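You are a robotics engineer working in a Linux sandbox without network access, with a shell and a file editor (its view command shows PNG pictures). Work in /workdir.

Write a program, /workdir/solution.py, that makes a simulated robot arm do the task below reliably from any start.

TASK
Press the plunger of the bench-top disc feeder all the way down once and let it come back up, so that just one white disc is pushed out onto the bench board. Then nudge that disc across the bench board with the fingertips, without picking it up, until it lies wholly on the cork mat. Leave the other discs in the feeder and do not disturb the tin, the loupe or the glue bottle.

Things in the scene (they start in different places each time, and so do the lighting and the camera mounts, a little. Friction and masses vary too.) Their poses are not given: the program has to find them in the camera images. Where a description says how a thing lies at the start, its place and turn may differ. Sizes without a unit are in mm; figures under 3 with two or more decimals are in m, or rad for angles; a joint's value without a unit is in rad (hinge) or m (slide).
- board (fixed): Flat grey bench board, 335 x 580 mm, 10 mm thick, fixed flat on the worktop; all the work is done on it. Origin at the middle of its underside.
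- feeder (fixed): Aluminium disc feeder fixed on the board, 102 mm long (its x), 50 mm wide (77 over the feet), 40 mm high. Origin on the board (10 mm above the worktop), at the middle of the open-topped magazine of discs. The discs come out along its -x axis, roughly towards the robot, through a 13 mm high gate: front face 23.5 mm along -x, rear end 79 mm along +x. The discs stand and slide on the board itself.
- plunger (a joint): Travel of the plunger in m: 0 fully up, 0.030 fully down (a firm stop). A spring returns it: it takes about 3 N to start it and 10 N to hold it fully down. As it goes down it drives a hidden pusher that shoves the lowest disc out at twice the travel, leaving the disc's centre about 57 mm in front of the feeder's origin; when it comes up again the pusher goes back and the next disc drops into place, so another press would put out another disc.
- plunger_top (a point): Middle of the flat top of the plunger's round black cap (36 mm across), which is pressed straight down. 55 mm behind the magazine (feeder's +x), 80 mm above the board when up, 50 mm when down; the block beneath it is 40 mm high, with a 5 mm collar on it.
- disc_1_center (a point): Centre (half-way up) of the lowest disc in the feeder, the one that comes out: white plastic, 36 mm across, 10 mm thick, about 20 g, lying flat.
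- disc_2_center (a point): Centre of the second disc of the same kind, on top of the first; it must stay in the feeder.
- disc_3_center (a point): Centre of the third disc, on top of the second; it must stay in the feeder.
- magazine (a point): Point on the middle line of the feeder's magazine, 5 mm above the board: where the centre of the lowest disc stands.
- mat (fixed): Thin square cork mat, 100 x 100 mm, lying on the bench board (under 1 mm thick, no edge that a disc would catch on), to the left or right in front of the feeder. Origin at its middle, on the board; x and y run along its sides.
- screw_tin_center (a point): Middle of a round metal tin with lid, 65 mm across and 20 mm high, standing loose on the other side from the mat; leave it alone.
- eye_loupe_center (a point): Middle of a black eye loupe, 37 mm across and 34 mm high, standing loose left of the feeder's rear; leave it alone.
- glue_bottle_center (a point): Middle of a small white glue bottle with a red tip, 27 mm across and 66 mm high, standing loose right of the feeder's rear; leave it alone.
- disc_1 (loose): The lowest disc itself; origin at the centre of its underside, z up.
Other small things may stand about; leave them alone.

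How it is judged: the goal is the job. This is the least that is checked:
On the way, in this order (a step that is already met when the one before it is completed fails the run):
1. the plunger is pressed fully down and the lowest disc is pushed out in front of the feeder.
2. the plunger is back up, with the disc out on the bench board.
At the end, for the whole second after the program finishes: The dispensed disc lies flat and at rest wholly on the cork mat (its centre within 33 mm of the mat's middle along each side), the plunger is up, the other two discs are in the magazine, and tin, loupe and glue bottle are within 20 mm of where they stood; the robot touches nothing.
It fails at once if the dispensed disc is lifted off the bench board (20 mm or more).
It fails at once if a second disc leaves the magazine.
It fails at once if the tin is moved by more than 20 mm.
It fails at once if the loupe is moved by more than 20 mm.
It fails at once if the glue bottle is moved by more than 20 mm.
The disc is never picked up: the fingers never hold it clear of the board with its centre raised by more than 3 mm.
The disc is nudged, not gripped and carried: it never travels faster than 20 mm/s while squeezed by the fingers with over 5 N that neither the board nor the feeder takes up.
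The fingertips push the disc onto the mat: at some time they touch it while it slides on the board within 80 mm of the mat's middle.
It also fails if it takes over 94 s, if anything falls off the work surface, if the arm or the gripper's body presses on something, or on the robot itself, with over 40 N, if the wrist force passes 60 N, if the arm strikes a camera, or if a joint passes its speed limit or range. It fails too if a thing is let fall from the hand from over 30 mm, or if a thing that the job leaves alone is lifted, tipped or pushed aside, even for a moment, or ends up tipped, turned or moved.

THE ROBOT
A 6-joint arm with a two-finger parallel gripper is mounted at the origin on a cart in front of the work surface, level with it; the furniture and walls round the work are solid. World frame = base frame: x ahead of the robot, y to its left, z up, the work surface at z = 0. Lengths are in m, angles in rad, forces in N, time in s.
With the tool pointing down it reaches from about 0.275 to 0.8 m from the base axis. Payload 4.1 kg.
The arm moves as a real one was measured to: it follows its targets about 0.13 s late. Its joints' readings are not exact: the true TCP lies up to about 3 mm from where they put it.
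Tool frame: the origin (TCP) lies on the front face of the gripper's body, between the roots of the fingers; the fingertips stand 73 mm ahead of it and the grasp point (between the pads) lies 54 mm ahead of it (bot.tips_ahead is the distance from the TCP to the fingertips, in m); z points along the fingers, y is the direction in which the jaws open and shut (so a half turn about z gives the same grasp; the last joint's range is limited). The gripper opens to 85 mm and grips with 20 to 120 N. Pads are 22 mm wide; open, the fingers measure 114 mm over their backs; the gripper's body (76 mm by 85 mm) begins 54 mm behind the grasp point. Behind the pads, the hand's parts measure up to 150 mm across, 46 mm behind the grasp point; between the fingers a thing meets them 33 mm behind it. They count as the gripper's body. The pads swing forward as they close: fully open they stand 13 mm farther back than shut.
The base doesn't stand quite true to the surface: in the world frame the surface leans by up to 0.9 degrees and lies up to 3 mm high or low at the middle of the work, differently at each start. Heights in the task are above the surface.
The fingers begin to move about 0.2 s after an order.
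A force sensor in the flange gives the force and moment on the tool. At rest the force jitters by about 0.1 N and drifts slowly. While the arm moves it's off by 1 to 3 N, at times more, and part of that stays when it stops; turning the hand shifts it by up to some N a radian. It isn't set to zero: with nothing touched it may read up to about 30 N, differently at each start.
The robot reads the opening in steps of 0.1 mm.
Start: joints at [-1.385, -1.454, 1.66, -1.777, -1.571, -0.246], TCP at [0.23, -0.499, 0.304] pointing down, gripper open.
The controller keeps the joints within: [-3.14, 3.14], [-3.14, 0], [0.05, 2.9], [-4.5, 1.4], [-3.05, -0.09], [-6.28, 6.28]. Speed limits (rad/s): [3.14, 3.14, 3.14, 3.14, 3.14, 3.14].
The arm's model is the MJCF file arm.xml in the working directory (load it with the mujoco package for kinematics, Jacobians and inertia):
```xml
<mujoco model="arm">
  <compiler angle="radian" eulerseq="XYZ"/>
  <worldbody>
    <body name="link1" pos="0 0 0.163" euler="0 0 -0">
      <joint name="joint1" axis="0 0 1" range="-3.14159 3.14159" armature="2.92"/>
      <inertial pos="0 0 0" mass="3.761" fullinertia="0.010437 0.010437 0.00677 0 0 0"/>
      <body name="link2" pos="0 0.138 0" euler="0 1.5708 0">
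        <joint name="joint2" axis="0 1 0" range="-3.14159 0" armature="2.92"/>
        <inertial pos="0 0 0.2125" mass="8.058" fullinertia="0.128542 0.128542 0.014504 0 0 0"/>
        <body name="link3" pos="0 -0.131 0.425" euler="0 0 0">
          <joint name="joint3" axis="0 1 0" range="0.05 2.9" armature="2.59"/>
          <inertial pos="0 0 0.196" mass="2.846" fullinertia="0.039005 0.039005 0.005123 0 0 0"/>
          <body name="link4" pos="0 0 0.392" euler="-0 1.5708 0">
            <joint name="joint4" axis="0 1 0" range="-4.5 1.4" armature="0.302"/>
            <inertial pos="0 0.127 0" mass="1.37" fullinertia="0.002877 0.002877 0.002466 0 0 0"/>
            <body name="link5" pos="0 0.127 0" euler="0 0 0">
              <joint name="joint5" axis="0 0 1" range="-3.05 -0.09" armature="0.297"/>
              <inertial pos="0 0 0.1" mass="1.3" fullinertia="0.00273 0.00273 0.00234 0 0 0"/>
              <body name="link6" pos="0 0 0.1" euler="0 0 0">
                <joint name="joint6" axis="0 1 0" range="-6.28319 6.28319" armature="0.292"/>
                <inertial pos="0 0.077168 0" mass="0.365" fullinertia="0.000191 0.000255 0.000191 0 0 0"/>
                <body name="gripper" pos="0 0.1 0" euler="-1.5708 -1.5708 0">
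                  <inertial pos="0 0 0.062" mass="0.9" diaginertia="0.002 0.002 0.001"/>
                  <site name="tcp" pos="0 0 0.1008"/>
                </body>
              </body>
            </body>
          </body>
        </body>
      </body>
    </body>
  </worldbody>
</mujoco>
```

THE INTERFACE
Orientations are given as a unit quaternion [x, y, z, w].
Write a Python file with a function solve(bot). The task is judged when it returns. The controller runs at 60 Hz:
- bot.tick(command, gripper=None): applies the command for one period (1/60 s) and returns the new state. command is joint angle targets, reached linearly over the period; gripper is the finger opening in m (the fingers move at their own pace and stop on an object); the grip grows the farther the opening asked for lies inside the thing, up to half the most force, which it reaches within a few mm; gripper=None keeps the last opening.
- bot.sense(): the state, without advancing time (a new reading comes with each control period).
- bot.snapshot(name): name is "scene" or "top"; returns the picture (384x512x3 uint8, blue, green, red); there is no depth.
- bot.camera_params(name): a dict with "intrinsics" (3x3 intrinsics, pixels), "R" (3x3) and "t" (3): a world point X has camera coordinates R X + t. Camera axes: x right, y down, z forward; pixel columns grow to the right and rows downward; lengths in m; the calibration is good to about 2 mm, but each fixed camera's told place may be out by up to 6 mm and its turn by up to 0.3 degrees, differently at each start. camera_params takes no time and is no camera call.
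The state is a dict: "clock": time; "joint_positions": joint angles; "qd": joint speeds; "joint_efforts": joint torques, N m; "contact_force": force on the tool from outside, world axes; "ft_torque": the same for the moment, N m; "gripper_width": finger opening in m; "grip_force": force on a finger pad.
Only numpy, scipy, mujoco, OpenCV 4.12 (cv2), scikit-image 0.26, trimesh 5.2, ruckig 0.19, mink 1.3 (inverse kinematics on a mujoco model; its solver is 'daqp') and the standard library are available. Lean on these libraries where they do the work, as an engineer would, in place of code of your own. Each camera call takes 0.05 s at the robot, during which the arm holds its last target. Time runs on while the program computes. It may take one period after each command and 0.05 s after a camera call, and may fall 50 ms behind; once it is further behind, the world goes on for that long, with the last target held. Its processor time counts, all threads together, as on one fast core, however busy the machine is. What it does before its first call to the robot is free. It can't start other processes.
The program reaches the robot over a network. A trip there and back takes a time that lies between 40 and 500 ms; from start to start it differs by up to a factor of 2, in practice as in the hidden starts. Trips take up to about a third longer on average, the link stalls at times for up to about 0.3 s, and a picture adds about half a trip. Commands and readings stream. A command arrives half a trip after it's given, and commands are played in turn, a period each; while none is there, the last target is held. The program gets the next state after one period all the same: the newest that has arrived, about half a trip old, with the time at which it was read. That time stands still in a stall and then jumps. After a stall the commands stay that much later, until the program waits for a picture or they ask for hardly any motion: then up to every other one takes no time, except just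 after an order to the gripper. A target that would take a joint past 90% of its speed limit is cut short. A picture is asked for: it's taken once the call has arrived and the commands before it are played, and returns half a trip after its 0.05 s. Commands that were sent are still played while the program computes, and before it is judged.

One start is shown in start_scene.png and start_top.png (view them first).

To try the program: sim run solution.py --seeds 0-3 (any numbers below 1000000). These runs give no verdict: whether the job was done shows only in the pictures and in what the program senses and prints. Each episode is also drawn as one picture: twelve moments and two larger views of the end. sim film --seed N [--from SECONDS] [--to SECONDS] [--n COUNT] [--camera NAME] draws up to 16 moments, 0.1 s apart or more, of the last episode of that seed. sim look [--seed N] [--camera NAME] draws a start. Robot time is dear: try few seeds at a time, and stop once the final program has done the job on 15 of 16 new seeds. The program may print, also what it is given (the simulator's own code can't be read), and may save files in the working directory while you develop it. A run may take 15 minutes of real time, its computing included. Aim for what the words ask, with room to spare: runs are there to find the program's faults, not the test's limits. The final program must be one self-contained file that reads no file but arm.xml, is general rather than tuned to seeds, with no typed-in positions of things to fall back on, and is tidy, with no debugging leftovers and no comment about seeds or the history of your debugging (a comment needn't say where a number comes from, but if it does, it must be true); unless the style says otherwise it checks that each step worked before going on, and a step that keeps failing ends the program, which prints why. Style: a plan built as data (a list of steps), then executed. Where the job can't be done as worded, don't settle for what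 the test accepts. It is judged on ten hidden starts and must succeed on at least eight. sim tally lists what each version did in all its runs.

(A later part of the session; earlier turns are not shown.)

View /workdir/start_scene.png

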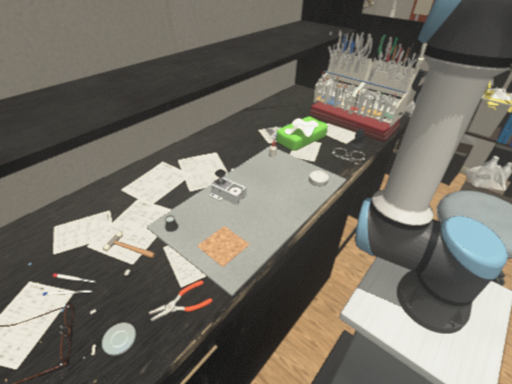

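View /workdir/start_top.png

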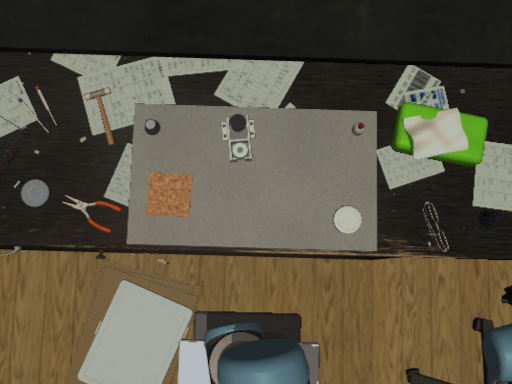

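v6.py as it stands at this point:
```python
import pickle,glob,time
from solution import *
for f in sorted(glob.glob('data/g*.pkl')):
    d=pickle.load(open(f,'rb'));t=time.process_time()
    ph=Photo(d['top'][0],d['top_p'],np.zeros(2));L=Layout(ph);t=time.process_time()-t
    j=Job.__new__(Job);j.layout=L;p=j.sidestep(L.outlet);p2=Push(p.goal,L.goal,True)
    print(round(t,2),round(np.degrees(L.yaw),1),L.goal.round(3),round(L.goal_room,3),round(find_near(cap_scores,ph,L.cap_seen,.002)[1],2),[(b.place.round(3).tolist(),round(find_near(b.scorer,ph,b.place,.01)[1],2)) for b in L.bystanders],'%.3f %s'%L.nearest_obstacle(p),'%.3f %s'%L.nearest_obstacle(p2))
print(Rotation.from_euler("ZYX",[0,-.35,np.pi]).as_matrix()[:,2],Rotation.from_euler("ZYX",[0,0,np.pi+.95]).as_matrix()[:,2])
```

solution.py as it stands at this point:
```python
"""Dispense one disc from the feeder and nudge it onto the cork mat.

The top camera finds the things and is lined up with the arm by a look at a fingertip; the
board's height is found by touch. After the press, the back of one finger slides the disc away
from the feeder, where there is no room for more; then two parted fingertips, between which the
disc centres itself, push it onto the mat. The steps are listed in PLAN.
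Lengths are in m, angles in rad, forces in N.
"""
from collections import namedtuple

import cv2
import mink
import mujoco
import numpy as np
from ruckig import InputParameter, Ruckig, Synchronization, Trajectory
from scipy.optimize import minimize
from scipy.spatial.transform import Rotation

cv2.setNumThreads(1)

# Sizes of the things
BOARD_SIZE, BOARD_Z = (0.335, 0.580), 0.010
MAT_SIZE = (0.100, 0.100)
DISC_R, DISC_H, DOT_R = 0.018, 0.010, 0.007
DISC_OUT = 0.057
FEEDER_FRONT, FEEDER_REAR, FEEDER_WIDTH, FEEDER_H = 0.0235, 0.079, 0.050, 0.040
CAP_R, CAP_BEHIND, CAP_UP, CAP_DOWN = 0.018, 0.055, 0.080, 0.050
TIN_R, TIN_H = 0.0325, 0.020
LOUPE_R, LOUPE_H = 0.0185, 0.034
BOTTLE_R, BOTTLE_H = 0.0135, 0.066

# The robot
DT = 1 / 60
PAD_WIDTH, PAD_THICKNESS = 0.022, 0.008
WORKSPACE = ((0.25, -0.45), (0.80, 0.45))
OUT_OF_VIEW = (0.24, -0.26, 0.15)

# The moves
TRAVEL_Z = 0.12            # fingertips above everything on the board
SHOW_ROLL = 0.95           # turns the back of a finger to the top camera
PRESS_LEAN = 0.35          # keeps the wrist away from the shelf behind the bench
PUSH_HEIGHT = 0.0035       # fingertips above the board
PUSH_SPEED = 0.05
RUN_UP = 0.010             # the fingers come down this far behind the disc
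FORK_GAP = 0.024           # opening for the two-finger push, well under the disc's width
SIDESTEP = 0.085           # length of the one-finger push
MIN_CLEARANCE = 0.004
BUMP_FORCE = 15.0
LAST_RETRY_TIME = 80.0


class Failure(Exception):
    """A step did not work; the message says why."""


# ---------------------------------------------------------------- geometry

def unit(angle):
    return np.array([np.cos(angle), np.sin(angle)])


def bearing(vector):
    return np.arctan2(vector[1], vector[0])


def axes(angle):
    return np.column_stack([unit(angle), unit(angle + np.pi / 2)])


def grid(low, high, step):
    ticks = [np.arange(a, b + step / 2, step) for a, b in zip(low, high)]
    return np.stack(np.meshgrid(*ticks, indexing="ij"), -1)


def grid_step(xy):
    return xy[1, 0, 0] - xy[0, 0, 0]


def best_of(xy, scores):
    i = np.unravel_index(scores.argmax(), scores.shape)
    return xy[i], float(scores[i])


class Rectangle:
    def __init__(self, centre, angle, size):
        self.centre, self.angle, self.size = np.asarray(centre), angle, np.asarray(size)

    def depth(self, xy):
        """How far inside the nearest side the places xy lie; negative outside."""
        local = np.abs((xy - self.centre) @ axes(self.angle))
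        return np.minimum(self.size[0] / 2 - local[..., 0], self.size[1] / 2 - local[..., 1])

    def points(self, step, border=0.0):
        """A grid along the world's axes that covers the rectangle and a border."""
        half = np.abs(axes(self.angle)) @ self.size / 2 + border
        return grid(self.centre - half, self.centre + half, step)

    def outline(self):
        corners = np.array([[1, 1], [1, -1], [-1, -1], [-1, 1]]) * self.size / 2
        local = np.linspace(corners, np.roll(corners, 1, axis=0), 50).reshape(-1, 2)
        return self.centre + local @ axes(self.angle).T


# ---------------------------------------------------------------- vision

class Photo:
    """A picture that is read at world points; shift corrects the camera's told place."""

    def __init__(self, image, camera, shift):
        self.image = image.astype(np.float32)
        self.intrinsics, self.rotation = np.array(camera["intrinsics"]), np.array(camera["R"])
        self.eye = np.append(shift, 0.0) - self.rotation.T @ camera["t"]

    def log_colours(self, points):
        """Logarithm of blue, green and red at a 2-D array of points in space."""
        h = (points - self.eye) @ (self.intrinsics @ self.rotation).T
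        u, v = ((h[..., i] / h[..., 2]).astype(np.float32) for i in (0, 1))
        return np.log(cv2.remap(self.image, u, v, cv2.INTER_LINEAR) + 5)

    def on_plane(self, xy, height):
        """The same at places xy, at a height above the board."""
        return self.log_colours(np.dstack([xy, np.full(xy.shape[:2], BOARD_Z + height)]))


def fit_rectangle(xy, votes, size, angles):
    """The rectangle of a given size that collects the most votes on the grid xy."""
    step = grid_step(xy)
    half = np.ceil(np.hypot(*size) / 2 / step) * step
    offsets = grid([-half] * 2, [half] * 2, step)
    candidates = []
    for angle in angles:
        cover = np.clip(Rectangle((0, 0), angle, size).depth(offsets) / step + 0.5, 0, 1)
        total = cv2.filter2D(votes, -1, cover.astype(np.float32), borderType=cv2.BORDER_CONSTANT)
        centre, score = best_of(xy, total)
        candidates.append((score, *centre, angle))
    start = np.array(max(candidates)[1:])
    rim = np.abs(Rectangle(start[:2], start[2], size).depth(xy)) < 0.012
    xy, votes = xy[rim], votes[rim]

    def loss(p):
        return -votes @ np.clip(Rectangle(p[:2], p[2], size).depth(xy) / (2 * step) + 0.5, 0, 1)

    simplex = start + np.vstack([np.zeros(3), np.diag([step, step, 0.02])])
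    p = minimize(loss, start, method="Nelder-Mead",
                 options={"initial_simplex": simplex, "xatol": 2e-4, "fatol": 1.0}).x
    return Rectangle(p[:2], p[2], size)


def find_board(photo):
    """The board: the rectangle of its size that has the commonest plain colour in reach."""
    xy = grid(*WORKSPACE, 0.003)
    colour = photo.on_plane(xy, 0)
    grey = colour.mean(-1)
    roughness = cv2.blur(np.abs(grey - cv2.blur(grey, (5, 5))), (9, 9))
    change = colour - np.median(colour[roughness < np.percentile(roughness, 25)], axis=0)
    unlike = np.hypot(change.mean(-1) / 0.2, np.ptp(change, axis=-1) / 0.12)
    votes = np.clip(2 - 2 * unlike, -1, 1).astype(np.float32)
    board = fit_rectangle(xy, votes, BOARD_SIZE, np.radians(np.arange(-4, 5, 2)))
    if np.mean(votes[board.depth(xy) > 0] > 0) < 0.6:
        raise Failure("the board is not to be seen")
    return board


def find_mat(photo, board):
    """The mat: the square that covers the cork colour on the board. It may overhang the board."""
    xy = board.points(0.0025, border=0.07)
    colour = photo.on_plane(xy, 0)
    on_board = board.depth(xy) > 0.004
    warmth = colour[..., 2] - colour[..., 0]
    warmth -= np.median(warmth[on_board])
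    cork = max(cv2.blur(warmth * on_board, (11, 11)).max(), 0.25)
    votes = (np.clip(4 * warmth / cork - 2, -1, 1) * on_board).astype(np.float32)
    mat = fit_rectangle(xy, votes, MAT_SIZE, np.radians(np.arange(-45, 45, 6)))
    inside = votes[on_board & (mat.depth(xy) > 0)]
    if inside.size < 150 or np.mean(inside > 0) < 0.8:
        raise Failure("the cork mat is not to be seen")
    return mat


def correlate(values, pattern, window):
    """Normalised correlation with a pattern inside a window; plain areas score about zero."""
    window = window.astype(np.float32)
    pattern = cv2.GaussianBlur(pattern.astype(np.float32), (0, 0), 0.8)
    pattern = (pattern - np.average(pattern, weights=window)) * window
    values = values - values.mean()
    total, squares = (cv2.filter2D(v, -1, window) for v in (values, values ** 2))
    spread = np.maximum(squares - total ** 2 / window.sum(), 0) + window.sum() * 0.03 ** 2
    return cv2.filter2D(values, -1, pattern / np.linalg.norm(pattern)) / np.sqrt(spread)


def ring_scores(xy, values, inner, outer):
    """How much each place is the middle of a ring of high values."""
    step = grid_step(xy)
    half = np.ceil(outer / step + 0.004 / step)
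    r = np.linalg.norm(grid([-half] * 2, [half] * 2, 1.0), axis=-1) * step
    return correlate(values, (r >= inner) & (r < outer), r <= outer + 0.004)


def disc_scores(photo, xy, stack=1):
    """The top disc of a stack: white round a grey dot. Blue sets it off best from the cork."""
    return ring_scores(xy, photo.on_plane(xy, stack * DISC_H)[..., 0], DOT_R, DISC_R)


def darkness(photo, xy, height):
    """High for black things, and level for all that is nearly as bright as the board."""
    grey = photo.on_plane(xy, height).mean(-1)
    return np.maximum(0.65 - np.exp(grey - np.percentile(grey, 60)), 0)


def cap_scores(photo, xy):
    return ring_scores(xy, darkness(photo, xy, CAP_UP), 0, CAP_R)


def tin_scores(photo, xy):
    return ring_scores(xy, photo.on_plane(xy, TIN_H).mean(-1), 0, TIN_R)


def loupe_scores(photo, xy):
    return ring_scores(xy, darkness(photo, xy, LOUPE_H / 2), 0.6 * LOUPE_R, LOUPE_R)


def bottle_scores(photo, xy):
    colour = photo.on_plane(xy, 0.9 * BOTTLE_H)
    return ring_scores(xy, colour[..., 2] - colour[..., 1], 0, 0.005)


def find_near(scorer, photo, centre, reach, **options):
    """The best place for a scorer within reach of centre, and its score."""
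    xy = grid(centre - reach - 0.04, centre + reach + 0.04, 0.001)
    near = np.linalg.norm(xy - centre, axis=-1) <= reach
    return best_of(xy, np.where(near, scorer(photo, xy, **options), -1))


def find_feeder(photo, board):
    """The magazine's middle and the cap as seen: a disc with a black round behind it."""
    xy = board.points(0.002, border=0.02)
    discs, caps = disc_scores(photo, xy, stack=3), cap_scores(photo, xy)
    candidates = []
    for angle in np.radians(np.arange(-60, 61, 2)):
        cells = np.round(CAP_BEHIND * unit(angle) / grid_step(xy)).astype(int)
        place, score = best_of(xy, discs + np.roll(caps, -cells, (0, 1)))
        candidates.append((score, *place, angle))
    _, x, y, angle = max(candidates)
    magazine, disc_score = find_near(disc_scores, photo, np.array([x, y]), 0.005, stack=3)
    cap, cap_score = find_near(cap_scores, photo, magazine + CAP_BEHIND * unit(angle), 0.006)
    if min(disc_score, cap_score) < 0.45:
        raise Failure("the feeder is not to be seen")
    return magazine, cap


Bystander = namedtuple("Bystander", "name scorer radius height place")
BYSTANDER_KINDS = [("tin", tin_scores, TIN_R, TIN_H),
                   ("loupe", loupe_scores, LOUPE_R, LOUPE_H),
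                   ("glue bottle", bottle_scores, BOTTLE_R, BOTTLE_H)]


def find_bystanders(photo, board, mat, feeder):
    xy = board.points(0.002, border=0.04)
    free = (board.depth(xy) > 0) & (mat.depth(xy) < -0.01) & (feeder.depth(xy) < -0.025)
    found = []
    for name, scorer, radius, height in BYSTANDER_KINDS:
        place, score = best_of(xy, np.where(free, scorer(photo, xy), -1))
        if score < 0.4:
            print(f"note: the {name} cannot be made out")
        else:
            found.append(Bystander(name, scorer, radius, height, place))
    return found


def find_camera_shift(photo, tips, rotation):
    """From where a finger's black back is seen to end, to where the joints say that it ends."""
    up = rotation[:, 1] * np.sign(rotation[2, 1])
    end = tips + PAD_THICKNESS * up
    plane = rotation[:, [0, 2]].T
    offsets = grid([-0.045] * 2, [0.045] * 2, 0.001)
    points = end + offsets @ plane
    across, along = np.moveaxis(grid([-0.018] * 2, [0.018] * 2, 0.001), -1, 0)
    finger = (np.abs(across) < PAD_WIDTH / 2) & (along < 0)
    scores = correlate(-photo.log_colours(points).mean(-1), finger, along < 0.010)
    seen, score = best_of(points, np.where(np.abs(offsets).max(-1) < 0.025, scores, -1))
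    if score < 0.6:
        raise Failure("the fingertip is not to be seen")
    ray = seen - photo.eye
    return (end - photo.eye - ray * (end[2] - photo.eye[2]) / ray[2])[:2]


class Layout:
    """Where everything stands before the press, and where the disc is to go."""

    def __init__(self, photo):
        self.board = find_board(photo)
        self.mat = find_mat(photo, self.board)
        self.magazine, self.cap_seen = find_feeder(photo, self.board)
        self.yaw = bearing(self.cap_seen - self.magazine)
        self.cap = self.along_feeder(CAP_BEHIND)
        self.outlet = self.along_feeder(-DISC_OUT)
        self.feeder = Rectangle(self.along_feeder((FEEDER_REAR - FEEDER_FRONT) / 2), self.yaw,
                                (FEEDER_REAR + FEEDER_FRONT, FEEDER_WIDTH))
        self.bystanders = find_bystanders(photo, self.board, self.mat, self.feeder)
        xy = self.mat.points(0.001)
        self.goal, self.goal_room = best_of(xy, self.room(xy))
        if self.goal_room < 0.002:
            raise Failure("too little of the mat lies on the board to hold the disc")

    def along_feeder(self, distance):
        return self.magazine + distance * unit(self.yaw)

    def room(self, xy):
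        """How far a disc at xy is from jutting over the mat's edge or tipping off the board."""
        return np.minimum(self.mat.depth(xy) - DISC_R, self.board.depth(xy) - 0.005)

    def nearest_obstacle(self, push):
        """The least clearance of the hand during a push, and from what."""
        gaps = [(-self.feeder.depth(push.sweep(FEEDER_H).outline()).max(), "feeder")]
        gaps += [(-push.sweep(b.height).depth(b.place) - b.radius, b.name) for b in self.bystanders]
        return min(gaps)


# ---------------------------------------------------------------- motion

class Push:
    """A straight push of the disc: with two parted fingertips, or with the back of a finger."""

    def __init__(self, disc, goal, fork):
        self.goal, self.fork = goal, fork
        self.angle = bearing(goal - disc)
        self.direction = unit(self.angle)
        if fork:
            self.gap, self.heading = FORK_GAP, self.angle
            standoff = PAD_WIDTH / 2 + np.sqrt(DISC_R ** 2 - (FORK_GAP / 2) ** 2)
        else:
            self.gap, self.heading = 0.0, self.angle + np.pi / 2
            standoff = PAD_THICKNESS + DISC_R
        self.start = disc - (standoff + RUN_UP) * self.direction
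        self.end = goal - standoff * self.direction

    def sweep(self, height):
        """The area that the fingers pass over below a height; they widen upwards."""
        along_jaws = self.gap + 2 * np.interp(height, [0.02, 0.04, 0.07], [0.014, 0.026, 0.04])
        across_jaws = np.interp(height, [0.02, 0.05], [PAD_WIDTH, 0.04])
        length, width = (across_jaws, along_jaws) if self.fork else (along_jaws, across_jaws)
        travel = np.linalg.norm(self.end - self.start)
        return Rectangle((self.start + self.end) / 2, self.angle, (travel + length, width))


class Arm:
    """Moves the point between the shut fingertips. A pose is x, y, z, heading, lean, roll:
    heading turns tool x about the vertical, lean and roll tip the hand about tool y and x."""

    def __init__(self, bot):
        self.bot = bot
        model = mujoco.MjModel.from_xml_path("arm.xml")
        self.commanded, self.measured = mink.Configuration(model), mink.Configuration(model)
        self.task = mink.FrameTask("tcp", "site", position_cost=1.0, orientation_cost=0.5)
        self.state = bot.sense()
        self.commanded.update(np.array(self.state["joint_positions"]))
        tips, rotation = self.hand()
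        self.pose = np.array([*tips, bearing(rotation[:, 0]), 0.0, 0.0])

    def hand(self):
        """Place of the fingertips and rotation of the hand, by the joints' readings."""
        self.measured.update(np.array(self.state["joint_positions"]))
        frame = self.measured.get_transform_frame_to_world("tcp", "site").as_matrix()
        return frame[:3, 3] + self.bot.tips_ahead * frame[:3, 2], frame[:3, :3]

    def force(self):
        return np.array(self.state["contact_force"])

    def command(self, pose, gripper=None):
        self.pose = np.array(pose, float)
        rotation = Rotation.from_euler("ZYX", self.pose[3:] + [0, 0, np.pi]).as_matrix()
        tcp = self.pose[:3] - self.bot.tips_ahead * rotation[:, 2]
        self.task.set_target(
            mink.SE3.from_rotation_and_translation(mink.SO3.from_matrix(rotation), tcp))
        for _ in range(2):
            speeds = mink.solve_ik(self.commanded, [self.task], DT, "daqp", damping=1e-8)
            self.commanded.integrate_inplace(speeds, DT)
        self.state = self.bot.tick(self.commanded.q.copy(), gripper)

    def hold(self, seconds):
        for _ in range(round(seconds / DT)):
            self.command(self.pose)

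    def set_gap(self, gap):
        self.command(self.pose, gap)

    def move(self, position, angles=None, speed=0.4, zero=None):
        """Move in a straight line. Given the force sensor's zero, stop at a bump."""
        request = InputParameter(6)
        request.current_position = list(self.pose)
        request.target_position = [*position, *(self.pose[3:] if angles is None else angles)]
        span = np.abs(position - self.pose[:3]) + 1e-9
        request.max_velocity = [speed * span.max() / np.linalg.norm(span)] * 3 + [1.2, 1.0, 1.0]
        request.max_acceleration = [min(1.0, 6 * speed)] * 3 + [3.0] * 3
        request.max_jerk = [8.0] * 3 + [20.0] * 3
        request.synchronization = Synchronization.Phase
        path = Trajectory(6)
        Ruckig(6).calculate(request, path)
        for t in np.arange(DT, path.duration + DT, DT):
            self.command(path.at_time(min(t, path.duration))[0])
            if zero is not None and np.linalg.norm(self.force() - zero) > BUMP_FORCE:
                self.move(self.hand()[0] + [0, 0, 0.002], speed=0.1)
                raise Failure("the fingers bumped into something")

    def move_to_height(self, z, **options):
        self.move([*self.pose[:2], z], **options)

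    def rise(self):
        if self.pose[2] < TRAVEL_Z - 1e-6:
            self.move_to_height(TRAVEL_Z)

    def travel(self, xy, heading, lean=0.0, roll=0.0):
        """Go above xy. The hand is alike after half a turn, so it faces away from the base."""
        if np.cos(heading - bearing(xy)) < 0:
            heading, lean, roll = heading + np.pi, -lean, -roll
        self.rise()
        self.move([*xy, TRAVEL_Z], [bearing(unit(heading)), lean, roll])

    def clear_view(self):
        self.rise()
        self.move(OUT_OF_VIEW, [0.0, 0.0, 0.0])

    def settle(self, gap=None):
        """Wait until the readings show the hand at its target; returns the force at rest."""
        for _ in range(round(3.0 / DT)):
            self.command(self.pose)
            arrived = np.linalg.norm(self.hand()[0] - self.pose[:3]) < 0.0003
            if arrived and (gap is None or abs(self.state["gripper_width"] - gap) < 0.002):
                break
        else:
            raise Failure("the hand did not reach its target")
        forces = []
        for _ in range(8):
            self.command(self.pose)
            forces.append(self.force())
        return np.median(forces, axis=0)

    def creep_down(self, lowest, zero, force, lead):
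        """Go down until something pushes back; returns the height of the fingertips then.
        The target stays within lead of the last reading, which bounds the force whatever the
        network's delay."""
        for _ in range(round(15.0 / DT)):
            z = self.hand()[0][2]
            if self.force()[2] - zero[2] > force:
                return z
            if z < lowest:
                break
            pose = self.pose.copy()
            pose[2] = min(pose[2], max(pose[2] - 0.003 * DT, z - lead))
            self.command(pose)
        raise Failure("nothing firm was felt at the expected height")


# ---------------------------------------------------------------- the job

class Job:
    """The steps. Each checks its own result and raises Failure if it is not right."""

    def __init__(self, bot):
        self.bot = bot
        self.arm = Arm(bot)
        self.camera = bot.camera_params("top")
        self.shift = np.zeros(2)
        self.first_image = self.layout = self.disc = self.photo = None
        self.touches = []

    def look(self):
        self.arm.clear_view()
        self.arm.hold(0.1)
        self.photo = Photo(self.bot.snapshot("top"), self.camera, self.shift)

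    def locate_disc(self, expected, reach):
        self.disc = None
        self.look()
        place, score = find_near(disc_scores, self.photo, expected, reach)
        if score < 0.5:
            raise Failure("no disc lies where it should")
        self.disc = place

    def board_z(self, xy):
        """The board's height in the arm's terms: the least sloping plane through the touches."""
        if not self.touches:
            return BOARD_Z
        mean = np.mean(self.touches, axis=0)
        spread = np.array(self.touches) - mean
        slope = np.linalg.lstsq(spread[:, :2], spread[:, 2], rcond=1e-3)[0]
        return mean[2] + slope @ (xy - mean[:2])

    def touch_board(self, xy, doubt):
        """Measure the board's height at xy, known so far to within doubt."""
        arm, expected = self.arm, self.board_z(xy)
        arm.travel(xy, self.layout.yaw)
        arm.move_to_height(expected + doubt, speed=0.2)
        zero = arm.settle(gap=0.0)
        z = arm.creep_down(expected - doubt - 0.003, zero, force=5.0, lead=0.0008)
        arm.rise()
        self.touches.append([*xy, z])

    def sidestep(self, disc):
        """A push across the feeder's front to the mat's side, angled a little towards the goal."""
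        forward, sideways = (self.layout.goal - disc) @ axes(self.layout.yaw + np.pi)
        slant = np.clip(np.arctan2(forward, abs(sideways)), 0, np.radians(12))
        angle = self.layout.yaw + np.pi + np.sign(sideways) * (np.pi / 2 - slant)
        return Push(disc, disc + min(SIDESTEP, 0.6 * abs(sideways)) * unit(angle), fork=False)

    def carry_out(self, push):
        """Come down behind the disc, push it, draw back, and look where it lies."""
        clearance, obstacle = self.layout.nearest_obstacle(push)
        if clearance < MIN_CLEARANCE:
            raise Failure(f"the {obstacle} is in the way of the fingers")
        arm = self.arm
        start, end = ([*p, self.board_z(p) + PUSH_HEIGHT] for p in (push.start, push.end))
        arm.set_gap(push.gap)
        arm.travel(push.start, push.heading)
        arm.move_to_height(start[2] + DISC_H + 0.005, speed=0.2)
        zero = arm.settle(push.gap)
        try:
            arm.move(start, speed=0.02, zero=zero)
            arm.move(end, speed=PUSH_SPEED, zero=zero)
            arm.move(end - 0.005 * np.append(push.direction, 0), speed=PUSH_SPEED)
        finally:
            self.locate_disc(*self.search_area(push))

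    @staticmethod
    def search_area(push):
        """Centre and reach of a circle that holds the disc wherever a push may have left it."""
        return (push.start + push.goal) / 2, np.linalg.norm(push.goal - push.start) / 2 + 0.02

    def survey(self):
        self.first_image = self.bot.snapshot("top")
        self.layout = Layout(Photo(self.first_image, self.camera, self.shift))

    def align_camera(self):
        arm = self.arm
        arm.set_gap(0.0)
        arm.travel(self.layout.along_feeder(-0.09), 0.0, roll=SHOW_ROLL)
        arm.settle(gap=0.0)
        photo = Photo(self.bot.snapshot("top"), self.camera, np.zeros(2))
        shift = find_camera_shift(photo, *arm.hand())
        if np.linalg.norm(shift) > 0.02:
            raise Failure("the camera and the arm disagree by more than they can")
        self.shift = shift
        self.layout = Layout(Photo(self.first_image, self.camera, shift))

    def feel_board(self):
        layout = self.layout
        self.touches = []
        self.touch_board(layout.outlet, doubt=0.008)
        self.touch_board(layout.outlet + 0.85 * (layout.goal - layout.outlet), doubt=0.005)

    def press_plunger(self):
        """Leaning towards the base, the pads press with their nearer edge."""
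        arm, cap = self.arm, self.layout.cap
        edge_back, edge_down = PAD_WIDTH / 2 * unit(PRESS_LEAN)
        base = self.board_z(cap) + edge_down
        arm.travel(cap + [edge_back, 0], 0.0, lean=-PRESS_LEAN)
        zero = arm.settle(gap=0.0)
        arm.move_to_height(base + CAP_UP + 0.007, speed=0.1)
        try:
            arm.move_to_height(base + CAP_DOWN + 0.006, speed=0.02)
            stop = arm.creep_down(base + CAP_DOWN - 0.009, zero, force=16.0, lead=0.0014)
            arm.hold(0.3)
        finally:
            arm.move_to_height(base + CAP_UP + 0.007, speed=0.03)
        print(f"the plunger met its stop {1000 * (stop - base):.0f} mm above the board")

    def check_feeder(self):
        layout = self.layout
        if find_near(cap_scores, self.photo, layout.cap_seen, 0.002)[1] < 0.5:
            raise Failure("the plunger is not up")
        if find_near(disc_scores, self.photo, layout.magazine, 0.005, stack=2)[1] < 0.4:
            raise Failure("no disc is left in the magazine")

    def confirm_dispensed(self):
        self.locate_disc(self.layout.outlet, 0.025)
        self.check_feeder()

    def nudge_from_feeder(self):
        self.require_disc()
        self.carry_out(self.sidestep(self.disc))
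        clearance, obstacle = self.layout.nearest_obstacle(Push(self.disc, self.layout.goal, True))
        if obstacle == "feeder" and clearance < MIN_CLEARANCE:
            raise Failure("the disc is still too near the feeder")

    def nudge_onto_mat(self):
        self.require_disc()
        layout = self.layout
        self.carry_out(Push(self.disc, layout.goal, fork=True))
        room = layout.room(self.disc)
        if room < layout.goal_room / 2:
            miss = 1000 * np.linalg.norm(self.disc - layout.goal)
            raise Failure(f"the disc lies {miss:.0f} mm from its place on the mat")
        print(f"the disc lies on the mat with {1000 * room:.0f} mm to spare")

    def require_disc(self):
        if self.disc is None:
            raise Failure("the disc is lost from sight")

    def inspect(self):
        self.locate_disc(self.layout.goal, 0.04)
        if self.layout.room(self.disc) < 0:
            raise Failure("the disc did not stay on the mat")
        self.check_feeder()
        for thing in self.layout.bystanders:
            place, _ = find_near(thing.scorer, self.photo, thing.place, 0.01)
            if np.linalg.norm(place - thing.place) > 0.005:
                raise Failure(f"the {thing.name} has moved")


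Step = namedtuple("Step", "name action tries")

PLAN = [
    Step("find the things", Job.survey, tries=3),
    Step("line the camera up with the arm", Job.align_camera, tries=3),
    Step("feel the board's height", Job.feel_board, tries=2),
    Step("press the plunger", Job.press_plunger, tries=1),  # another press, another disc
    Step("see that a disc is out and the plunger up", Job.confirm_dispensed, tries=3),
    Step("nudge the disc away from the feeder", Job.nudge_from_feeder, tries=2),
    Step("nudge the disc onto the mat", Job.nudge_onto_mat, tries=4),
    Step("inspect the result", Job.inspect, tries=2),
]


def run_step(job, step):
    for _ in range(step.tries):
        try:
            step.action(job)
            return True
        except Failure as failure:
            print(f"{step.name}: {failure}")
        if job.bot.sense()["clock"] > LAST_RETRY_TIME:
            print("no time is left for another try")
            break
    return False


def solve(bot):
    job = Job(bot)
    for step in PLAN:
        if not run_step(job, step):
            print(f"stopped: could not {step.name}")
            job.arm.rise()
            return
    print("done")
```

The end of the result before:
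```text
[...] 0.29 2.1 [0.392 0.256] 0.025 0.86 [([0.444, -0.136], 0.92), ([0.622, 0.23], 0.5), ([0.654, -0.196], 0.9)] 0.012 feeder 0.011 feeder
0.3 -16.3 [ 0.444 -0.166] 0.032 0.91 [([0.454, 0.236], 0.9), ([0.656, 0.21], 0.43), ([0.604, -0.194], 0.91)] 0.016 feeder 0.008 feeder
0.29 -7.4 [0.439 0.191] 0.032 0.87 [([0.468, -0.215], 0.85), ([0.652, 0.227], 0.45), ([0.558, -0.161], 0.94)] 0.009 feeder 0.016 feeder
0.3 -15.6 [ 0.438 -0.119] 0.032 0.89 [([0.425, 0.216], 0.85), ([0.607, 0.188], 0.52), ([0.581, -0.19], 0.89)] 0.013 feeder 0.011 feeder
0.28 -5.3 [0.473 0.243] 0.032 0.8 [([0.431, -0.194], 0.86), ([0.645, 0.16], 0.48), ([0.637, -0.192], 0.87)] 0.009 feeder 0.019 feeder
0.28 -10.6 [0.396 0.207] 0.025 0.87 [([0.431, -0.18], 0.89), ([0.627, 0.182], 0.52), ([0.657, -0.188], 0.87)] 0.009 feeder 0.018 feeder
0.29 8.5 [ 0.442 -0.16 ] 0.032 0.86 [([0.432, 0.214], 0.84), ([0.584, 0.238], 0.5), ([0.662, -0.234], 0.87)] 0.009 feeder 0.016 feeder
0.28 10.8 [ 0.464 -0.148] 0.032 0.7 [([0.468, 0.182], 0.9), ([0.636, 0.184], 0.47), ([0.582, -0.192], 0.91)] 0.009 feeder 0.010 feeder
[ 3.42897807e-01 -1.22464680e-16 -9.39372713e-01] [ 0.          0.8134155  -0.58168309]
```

```bash
cd /workdir; python - <<'E'
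s=open('solution.py').read()
def rep(a,b):
    global s
    assert s.count(a)==1,a
    s=s.replace(a,b)
rep(s[s.index("    def look(self):"):s.index("    def board_z(")],'''    def locate_disc(self):
        """Take the arm out of the picture and find the disc that is out on the board."""
        self.arm.clear_view()
        self.photo = Photo(self.bot.snapshot("top"), self.camera, self.shift)
        self.disc = find_loose_disc(self.photo, self.layout)

''')
rep(s[s.index("        try:\n            arm.move(start"):s.index("    def survey(")],'''        self.disc = None
        arm.move(start, speed=0.02, zero=zero)
        arm.move(end, speed=PUSH_SPEED, zero=zero)
        arm.move(end - 0.005 * np.append(push.direction, 0), speed=PUSH_SPEED)
        self.locate_disc()

''')
rep("        self.locate_disc(self.layout.outlet, 0.025)\n",'''        self.locate_disc()
        if np.linalg.norm(self.disc - self.layout.outlet) > 0.025:
            raise Failure("the disc is not in front of the feeder")
''')
rep('''    def require_disc(self):
        if self.disc is None:
            raise Failure("the disc is lost from sight")

''','')
s=s.replace("        self.require_disc()\n","        if self.disc is None:\n            self.locate_disc()\n")
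rep("self.locate_disc(self.layout.goal, 0.04)","self.locate_disc()")
rep('''def find_camera_shift(''','''def find_loose_disc(photo, layout):
    xy = layout.board.points(0.002, border=0.03)
    free = (layout.board.depth(xy) > 0) & (layout.feeder.depth(xy) < -DISC_R / 2)
    for thing in layout.bystanders:
        free &= np.linalg.norm(xy - thing.place, axis=-1) > thing.radius + DISC_R / 2
    place, _ = best_of(xy, np.where(free, disc_scores(photo, xy), -1))
    place, score = find_near(disc_scores, photo, place, 0.004)
    if score < 0.55:
        raise Failure("no disc is to be seen on the board")
    return place


def find_camera_shift(''')
rep("np.radians(12)","np.radians(10)")
rep('''    return ring_scores(xy, darkness(photo, xy, LOUPE_H / 2), 0.6 * LOUPE_R, LOUPE_R)''','''    """A black round, once its bright lens is filled in."""
    size = 2 * round(0.7 * LOUPE_R / grid_step(xy)) + 1
    lens = cv2.getStructuringElement(cv2.MORPH_ELLIPSE, (size, size))
    filled = cv2.morphologyEx(darkness(photo, xy, LOUPE_H / 4), cv2.MORPH_CLOSE, lens)
    return ring_scores(xy, filled, 0, LOUPE_R)''')
open('solution.py','w').write(s)
E
python v6.py; cat solution.py wrap.py > dev.py; sim run dev.py --seeds 0-2
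```

```text
0.36 15.3 [ 0.45  -0.206] 0.032 0.91 [([0.428, 0.212], 0.93), ([0.622, 0.242], 0.57), ([0.662, -0.172], 0.88)] 0.010 feeder 0.018 feeder
0.32 -19.4 [0.468 0.27 ] 0.015 0.87 [([0.437, -0.225], 0.92), ([0.625, 0.243], 0.58), ([0.607, -0.171], 0.91)] 0.010 feeder 0.018 feeder
0.3 2.1 [0.392 0.256] 0.025 0.86 [([0.444, -0.136], 0.92), ([0.62, 0.228], 0.56), ([0.654, -0.196], 0.9)] 0.012 feeder 0.011 feeder
0.28 -16.3 [ 0.444 -0.166] 0.032 0.91 [([0.454, 0.236], 0.9), ([0.654, 0.208], 0.53), ([0.604, -0.194], 0.91)] 0.016 feeder 0.008 feeder
0.29 -7.4 [0.439 0.191] 0.032 0.87 [([0.468, -0.215], 0.85), ([0.65, 0.225], 0.63), ([0.558, -0.161], 0.94)] 0.010 feeder 0.015 feeder
0.29 -15.6 [ 0.438 -0.119] 0.032 0.89 [([0.425, 0.216], 0.85), ([0.605, 0.186], 0.66), ([0.581, -0.19], 0.89)] 0.013 feeder 0.011 feeder
0.31 -5.3 [0.473 0.243] 0.032 0.8 [([0.431, -0.194], 0.86), ([0.643, 0.16], 0.57), ([0.637, -0.192], 0.87)] 0.010 feeder 0.018 feeder
0.27 -10.6 [0.396 0.207] 0.025 0.87 [([0.431, -0.18], 0.89), ([0.625, 0.182], 0.64), ([0.657, -0.188], 0.87)] 0.010 feeder 0.017 feeder
0.28 8.5 [ 0.442 -0.16 ] 0.032 0.86 [([0.432, 0.214], 0.84), ([0.582, 0.236], 0.64), ([0.662, -0.234], 0.87)] 0.010 feeder 0.016 feeder
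0.29 10.8 [ 0.464 -0.148] 0.032 0.7 [([0.468, 0.182], 0.9), ([0.634, 0.184], 0.62), ([0.582, -0.192], 0.91)] 0.010 feeder 0.008 feeder
[ 3.42897807e-01 -1.22464680e-16 -9.39372713e-01] [ 0.          0.8134155  -0.58168309]
seed 0: ran (50.58 s)
  peaks (forces smoothed over 0.04 s; joint_speed as a share of its limit): {'wrist_N': 28.27, 'joint_speed': 0.65}
  printed:
      [3.5] align_camera shift [-5.5, 4.7] board [528.8, 4.8] mag [551.1, 70.2] yaw -20 goal [462.5, 274.3] room 15.3 nby 3
      [16.4] feel_board [[497.5, 89.4, 11.7], [467.8, 246.5, 13.0]]
    the plunger met its stop 48 mm above the board
      [29.4] confirm_dispensed
       push fork=0 clear 10 feeder err along/across 4.3 0.1
      [38.6] nudge_from_feeder
       push fork=1 clear 18 feeder err along/across 3.2 -4.5
    the disc lies on the mat with 11 mm to spare
      [48.7] nudge_onto_mat
    done
seed 1: ran (51.74 s, 0.2 s of it while the program computed)
  peaks (forces smoothed over 0.04 s; joint_speed as a share of its limit): {'wrist_N': 33.15, 'joint_speed': 0.37}
  printed:
      [3.5] align_camera shift [3.2, -2.4] board [528.5, 5.0] mag [556.9, 49.0] yaw 17 goal [453.4, -208.0] room 31.6 nby 3
      [17.8] feel_board [[502.3, 32.7, 8.4], [460.7, -171.9, 9.1]]
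    the plunger met its stop 47 mm above the board
      [30.3] confirm_dispensed
       push fork=0 clear 11 feeder err along/across -5.1 2.8
      [39.1] nudge_from_feeder
       push fork=1 clear 13 feeder err along/across -3.9 -0.8
    the disc lies on the mat with 28 mm to spare
      [49.9] nudge_onto_mat
    done
seed 2: ran (59.53 s, 0.12 s of it while the program computed)
  peaks (forces smoothed over 0.04 s; joint_speed as a share of its limit): {'wrist_N': 28.06, 'joint_speed': 0.48}
  printed:
      [3.5] align_camera shift [-5.4, 4.0] board [529.5, 7.0] mag [544.0, 2.9] yaw -17 goal [438.7, -161.7] room 32.0 nby 3
      [19.6] feel_board [[489.3, 19.2, 7.8], [446.3, -134.5, 6.1]]
    the plunger met its stop 48 mm above the board
      [32.4] confirm_dispensed
       push fork=0 clear 16 feeder err along/across -6.6 -0.6
    nudge the disc away from the feeder: the disc is still too near the feeder
       push fork=0 clear 17 feeder err along/across -6.6 0.7
      [49.0] nudge_from_feeder
       push fork=1 clear 59 feeder err along/across -4.7 0.2
    the disc lies on the mat with 27 mm to spare
      [57.7] nudge_onto_mat
    done
seed 0 drawn, picture: /workdir/pics/film_14_0.png
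seed 1 drawn, picture: /workdir/pics/film_14_1.png
seed 2 drawn, picture: /workdir/pics/film_14_2.png
3 run
```

```bash
cd /workdir; cat > v7.py <<'E'
import pickle,glob,sys
from solution import *
o=[]
for f in sorted(glob.glob('data/r*.pkl'))[-3:]:
    d=pickle.load(open(f,'rb'));im,(tips,R)=d['snaps'][1]
    ph=Photo(im,d['P'],d['shift']);up=R[:,1]*np.sign(R[2,1]);pts=tips+.008*up+grid([-.06]*2,[.06]*2,.00025)@R[:,[0,2]].T
    a=np.exp(ph.log_colours(pts))-5;a=(255*(a.clip(0)/255)**.6).astype('uint8');cv2.rectangle(a,(100,196),(240,284),(0,255,0),1)
    ph=Photo(d['snaps'][-1][0],d['P'],d['shift']);L=Layout(Photo(d['snaps'][0][0],d['P'],d['shift']))
    b=np.exp(ph.on_plane(L.mat.centre+grid([-.09]*2,[.09]*2,.000375),0.005))-5
    print(find_near(disc_scores,ph,L.goal,.02),find_near(disc_scores,ph,L.magazine,.005,stack=2),find_near(cap_scores,ph,L.cap_seen,.002))
    o.append(np.vstack([a,b.clip(0,255).astype('uint8')]))
cv2.imwrite('a.png',np.hstack(o))
E
python v7.py; sim film --seed 0 --from 31 --to 47 --n 16
```

View /workdir/a.png

View /workdir/pics/film_14_0.png

```text
(array([0.46453779, 0.27927076]), 0.9227108955383301) (array([0.54913924, 0.07016624]), 0.7985374927520752) (array([0.60082234, 0.05235513]), 0.8744105100631714)
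(array([ 0.45435006, -0.20399032]), 0.9219176769256592) (array([0.55493965, 0.04895744]), 0.8356115221977234) (array([0.60724776, 0.06395338]), 0.9099181294441223)
(array([ 0.43970351, -0.15666445]), 0.9332929849624634) (array([0.5419532 , 0.00291982]), 0.7523770928382874) (array([ 0.5958226 , -0.01224024]), 0.9050994515419006)
picture: /workdir/pics/part_0_0.png
```

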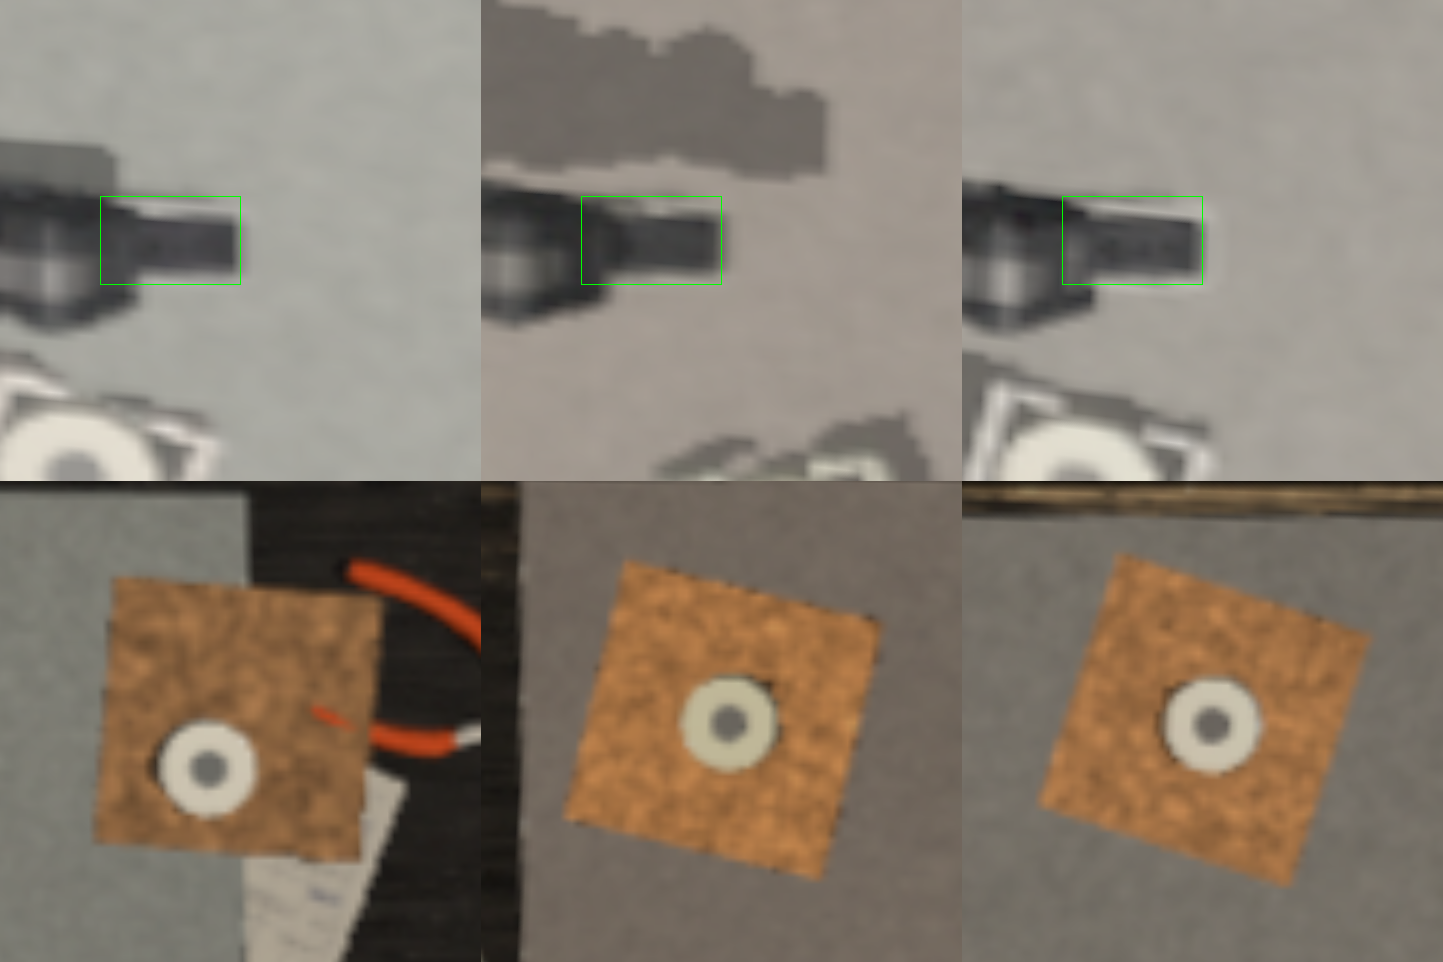

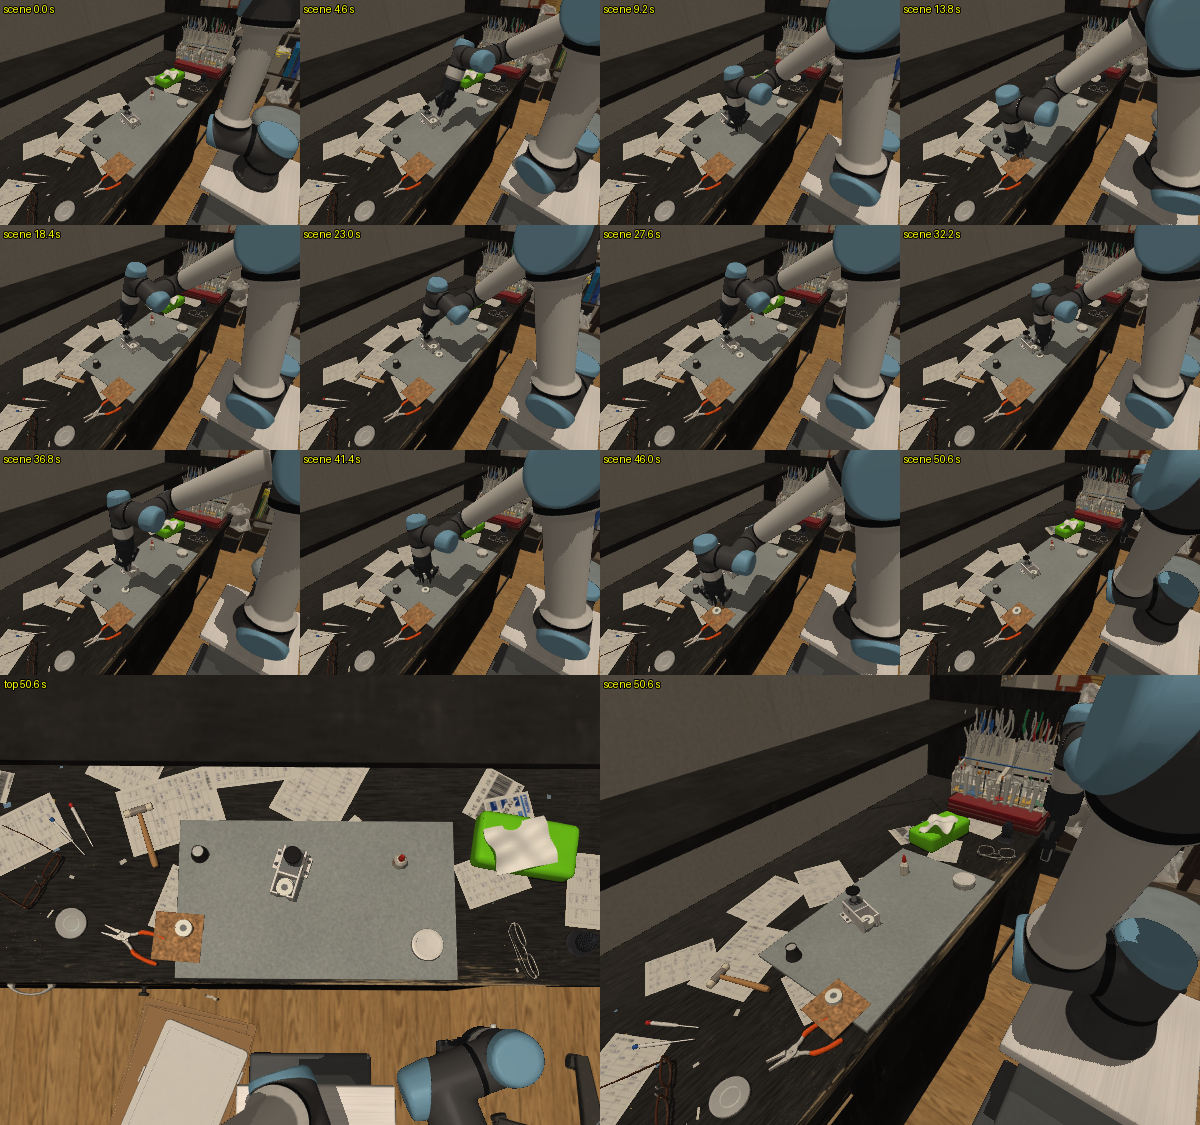

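```bash
cd /workdir; python - <<'E'
s=open('solution.py').read()
def rep(a,b):
    global s
    assert s.count(a)==1,a
    s=s.replace(a,b)
rep("WORKSPACE = ","BACK_WIDTH, TIP_THICKNESS = 0.015, 0.003  # a finger's black back, which tapers at its end\nWORKSPACE = ")
rep("end = tips + PAD_THICKNESS * up","end = tips + TIP_THICKNESS * up")
rep("np.abs(across) < PAD_WIDTH / 2","np.abs(across) < BACK_WIDTH / 2")
rep("        self.goal, self.goal_room = best_of(xy, self.room(xy))\n","""        off_middle = np.linalg.norm(xy - self.mat.centre, axis=-1)
        self.goal, _ = best_of(xy, self.room(xy) - 0.15 * off_middle)
        self.goal_room = self.room(self.goal)
""")
rep("SIDESTEP = 0.085 ","SIDESTEP = 0.090 ")
rep("base + CAP_DOWN + 0.006","base + CAP_DOWN + 0.004")
open('solution.py','w').write(s)
E
cat > v8.py <<'E'
import pickle,glob,sys
import solution
from solution import *
c=solution.best_of
def bo(a,b):
    r=c(a,b);print(round(r[1],2),end=' ');return r
solution.best_of=bo
for f in sorted(glob.glob('data/r*.pkl'))[-int(sys.argv[1]):]:
    d=pickle.load(open(f,'rb'));im,h=d['snaps'][1]
    print(find_camera_shift(Photo(im,d['P'],np.zeros(2)),*h).round(4),d['shift'].round(4),end=' ')
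    L=d['log'];z=np.median(L[:5,7:10],0);low=(L[:,6]<.025)&(np.hypot(*np.gradient(L[:,4:6],axis=0).T)>3e-4)
    F=L[low,7:10];print('push force range',np.ptp(F,axis=0).round(1),'grip',L[low,11].max().round(1))
E
python v8.py 3; cat solution.py wrap.py > dev.py; sim run dev.py --seeds 3-6
```

View /workdir/pics/part_0_0.png

```text
0.97 [-0.0072  0.0016] [-0.0055  0.0047] push force range [8.3 4.3 2.3] grip 0.1
0.96 [ 0.0014 -0.0057] [ 0.0032 -0.0024] push force range [5.3 5.6 2.3] grip 0.1
0.96 [-0.0072  0.0016] [-0.0054  0.004 ] push force range [4.4 3.4 2.7] grip 0.1
seed 3: ran (52.3 s, 0.05 s of it while the program computed)
  peaks (forces smoothed over 0.04 s; joint_speed as a share of its limit): {'wrist_N': 29.01, 'joint_speed': 0.4}
  printed:
      [3.2] align_camera shift [-2.4, 7.3] board [528.5, 2.0] mag [482.0, 29.0] yaw 2 goal [390.0, 259.3] room 24.0 nby 3
      [19.3] feel_board [[425.0, 27.0, 5.0], [395.3, 224.4, 5.4]]
    the plunger met its stop 50 mm above the board
      [30.5] confirm_dispensed
       push fork=0 clear 12 feeder err along/across -0.1 -0.3
      [39.3] nudge_from_feeder
       push fork=1 clear 15 feeder err along/across 1.9 0.7
    the disc lies on the mat with 23 mm to spare
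      [50.5] nudge_onto_mat
    done
seed 4: ran (49.67 s, 0.1 s of it while the program computed)
  peaks (forces smoothed over 0.04 s; joint_speed as a share of its limit): {'wrist_N': 31.36, 'joint_speed': 0.49}
  printed:
      [3.6] align_camera shift [2.9, 0.8] board [527.6, 3.1] mag [562.9, 45.9] yaw -16 goal [441.0, -118.6] room 32.0 nby 3
      [17.1] feel_board [[508.0, 61.2, 11.3], [451.1, -91.6, 12.3]]
    the plunger met its stop 47 mm above the board
      [29.2] confirm_dispensed
       push fork=0 clear 13 feeder err along/across -6.1 6.9
      [38.3] nudge_from_feeder
       push fork=1 clear 12 feeder err along/across -0.9 -1.6
    the disc lies on the mat with 30 mm to spare
      [47.7] nudge_onto_mat
    done
seed 5: ran (50.23 s, 0.17 s of it while the program computed)
  peaks (forces smoothed over 0.04 s; joint_speed as a share of its limit): {'wrist_N': 28.02, 'joint_speed': 0.6}
  printed:
      [3.6] align_camera shift [-2.2, 1.6] board [526.1, 1.6] mag [560.3, 38.8] yaw -8 goal [436.6, 192.8] room 31.4 nby 3
      [18.1] feel_board [[503.8, 46.4, 7.9], [446.7, 170.9, 9.6]]
    the plunger met its stop 49 mm above the board
      [30.1] confirm_dispensed
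       push fork=0 clear 10 feeder err along/across -1.4 -0.4
      [39.0] nudge_from_feeder
       push fork=1 clear 14 feeder err along/across 0.3 0.3
    the disc lies on the mat with 32 mm to spare
      [48.3] nudge_onto_mat
    done
seed 6: ran (51.8 s, 0.12 s of it while the program computed)
  peaks (forces smoothed over 0.04 s; joint_speed as a share of its limit): {'wrist_N': 30.02, 'joint_speed': 0.62}
  printed:
      [3.7] align_camera shift [-3.4, 3.2] board [529.0, 1.4] mag [595.9, 55.0] yaw -5 goal [470.0, 246.5] room 32.0 nby 3
      [17.6] feel_board [[539.1, 60.2, 10.6], [480.4, 218.5, 11.6]]
    the plunger met its stop 47 mm above the board
      [30.4] confirm_dispensed
       push fork=0 clear 10 feeder err along/across -1.1 -4.4
      [39.7] nudge_from_feeder
       push fork=1 clear 18 feeder err along/across 0.5 -0.2
    the disc lies on the mat with 31 mm to spare
      [49.9] nudge_onto_mat
    done
seed 3 drawn, picture: /workdir/pics/film_18_3.png
seed 4 drawn, picture: /workdir/pics/film_18_4.png
seed 5 drawn, picture: /workdir/pics/film_18_5.png
seed 6 drawn, picture: /workdir/pics/film_18_6.png
4 run
```

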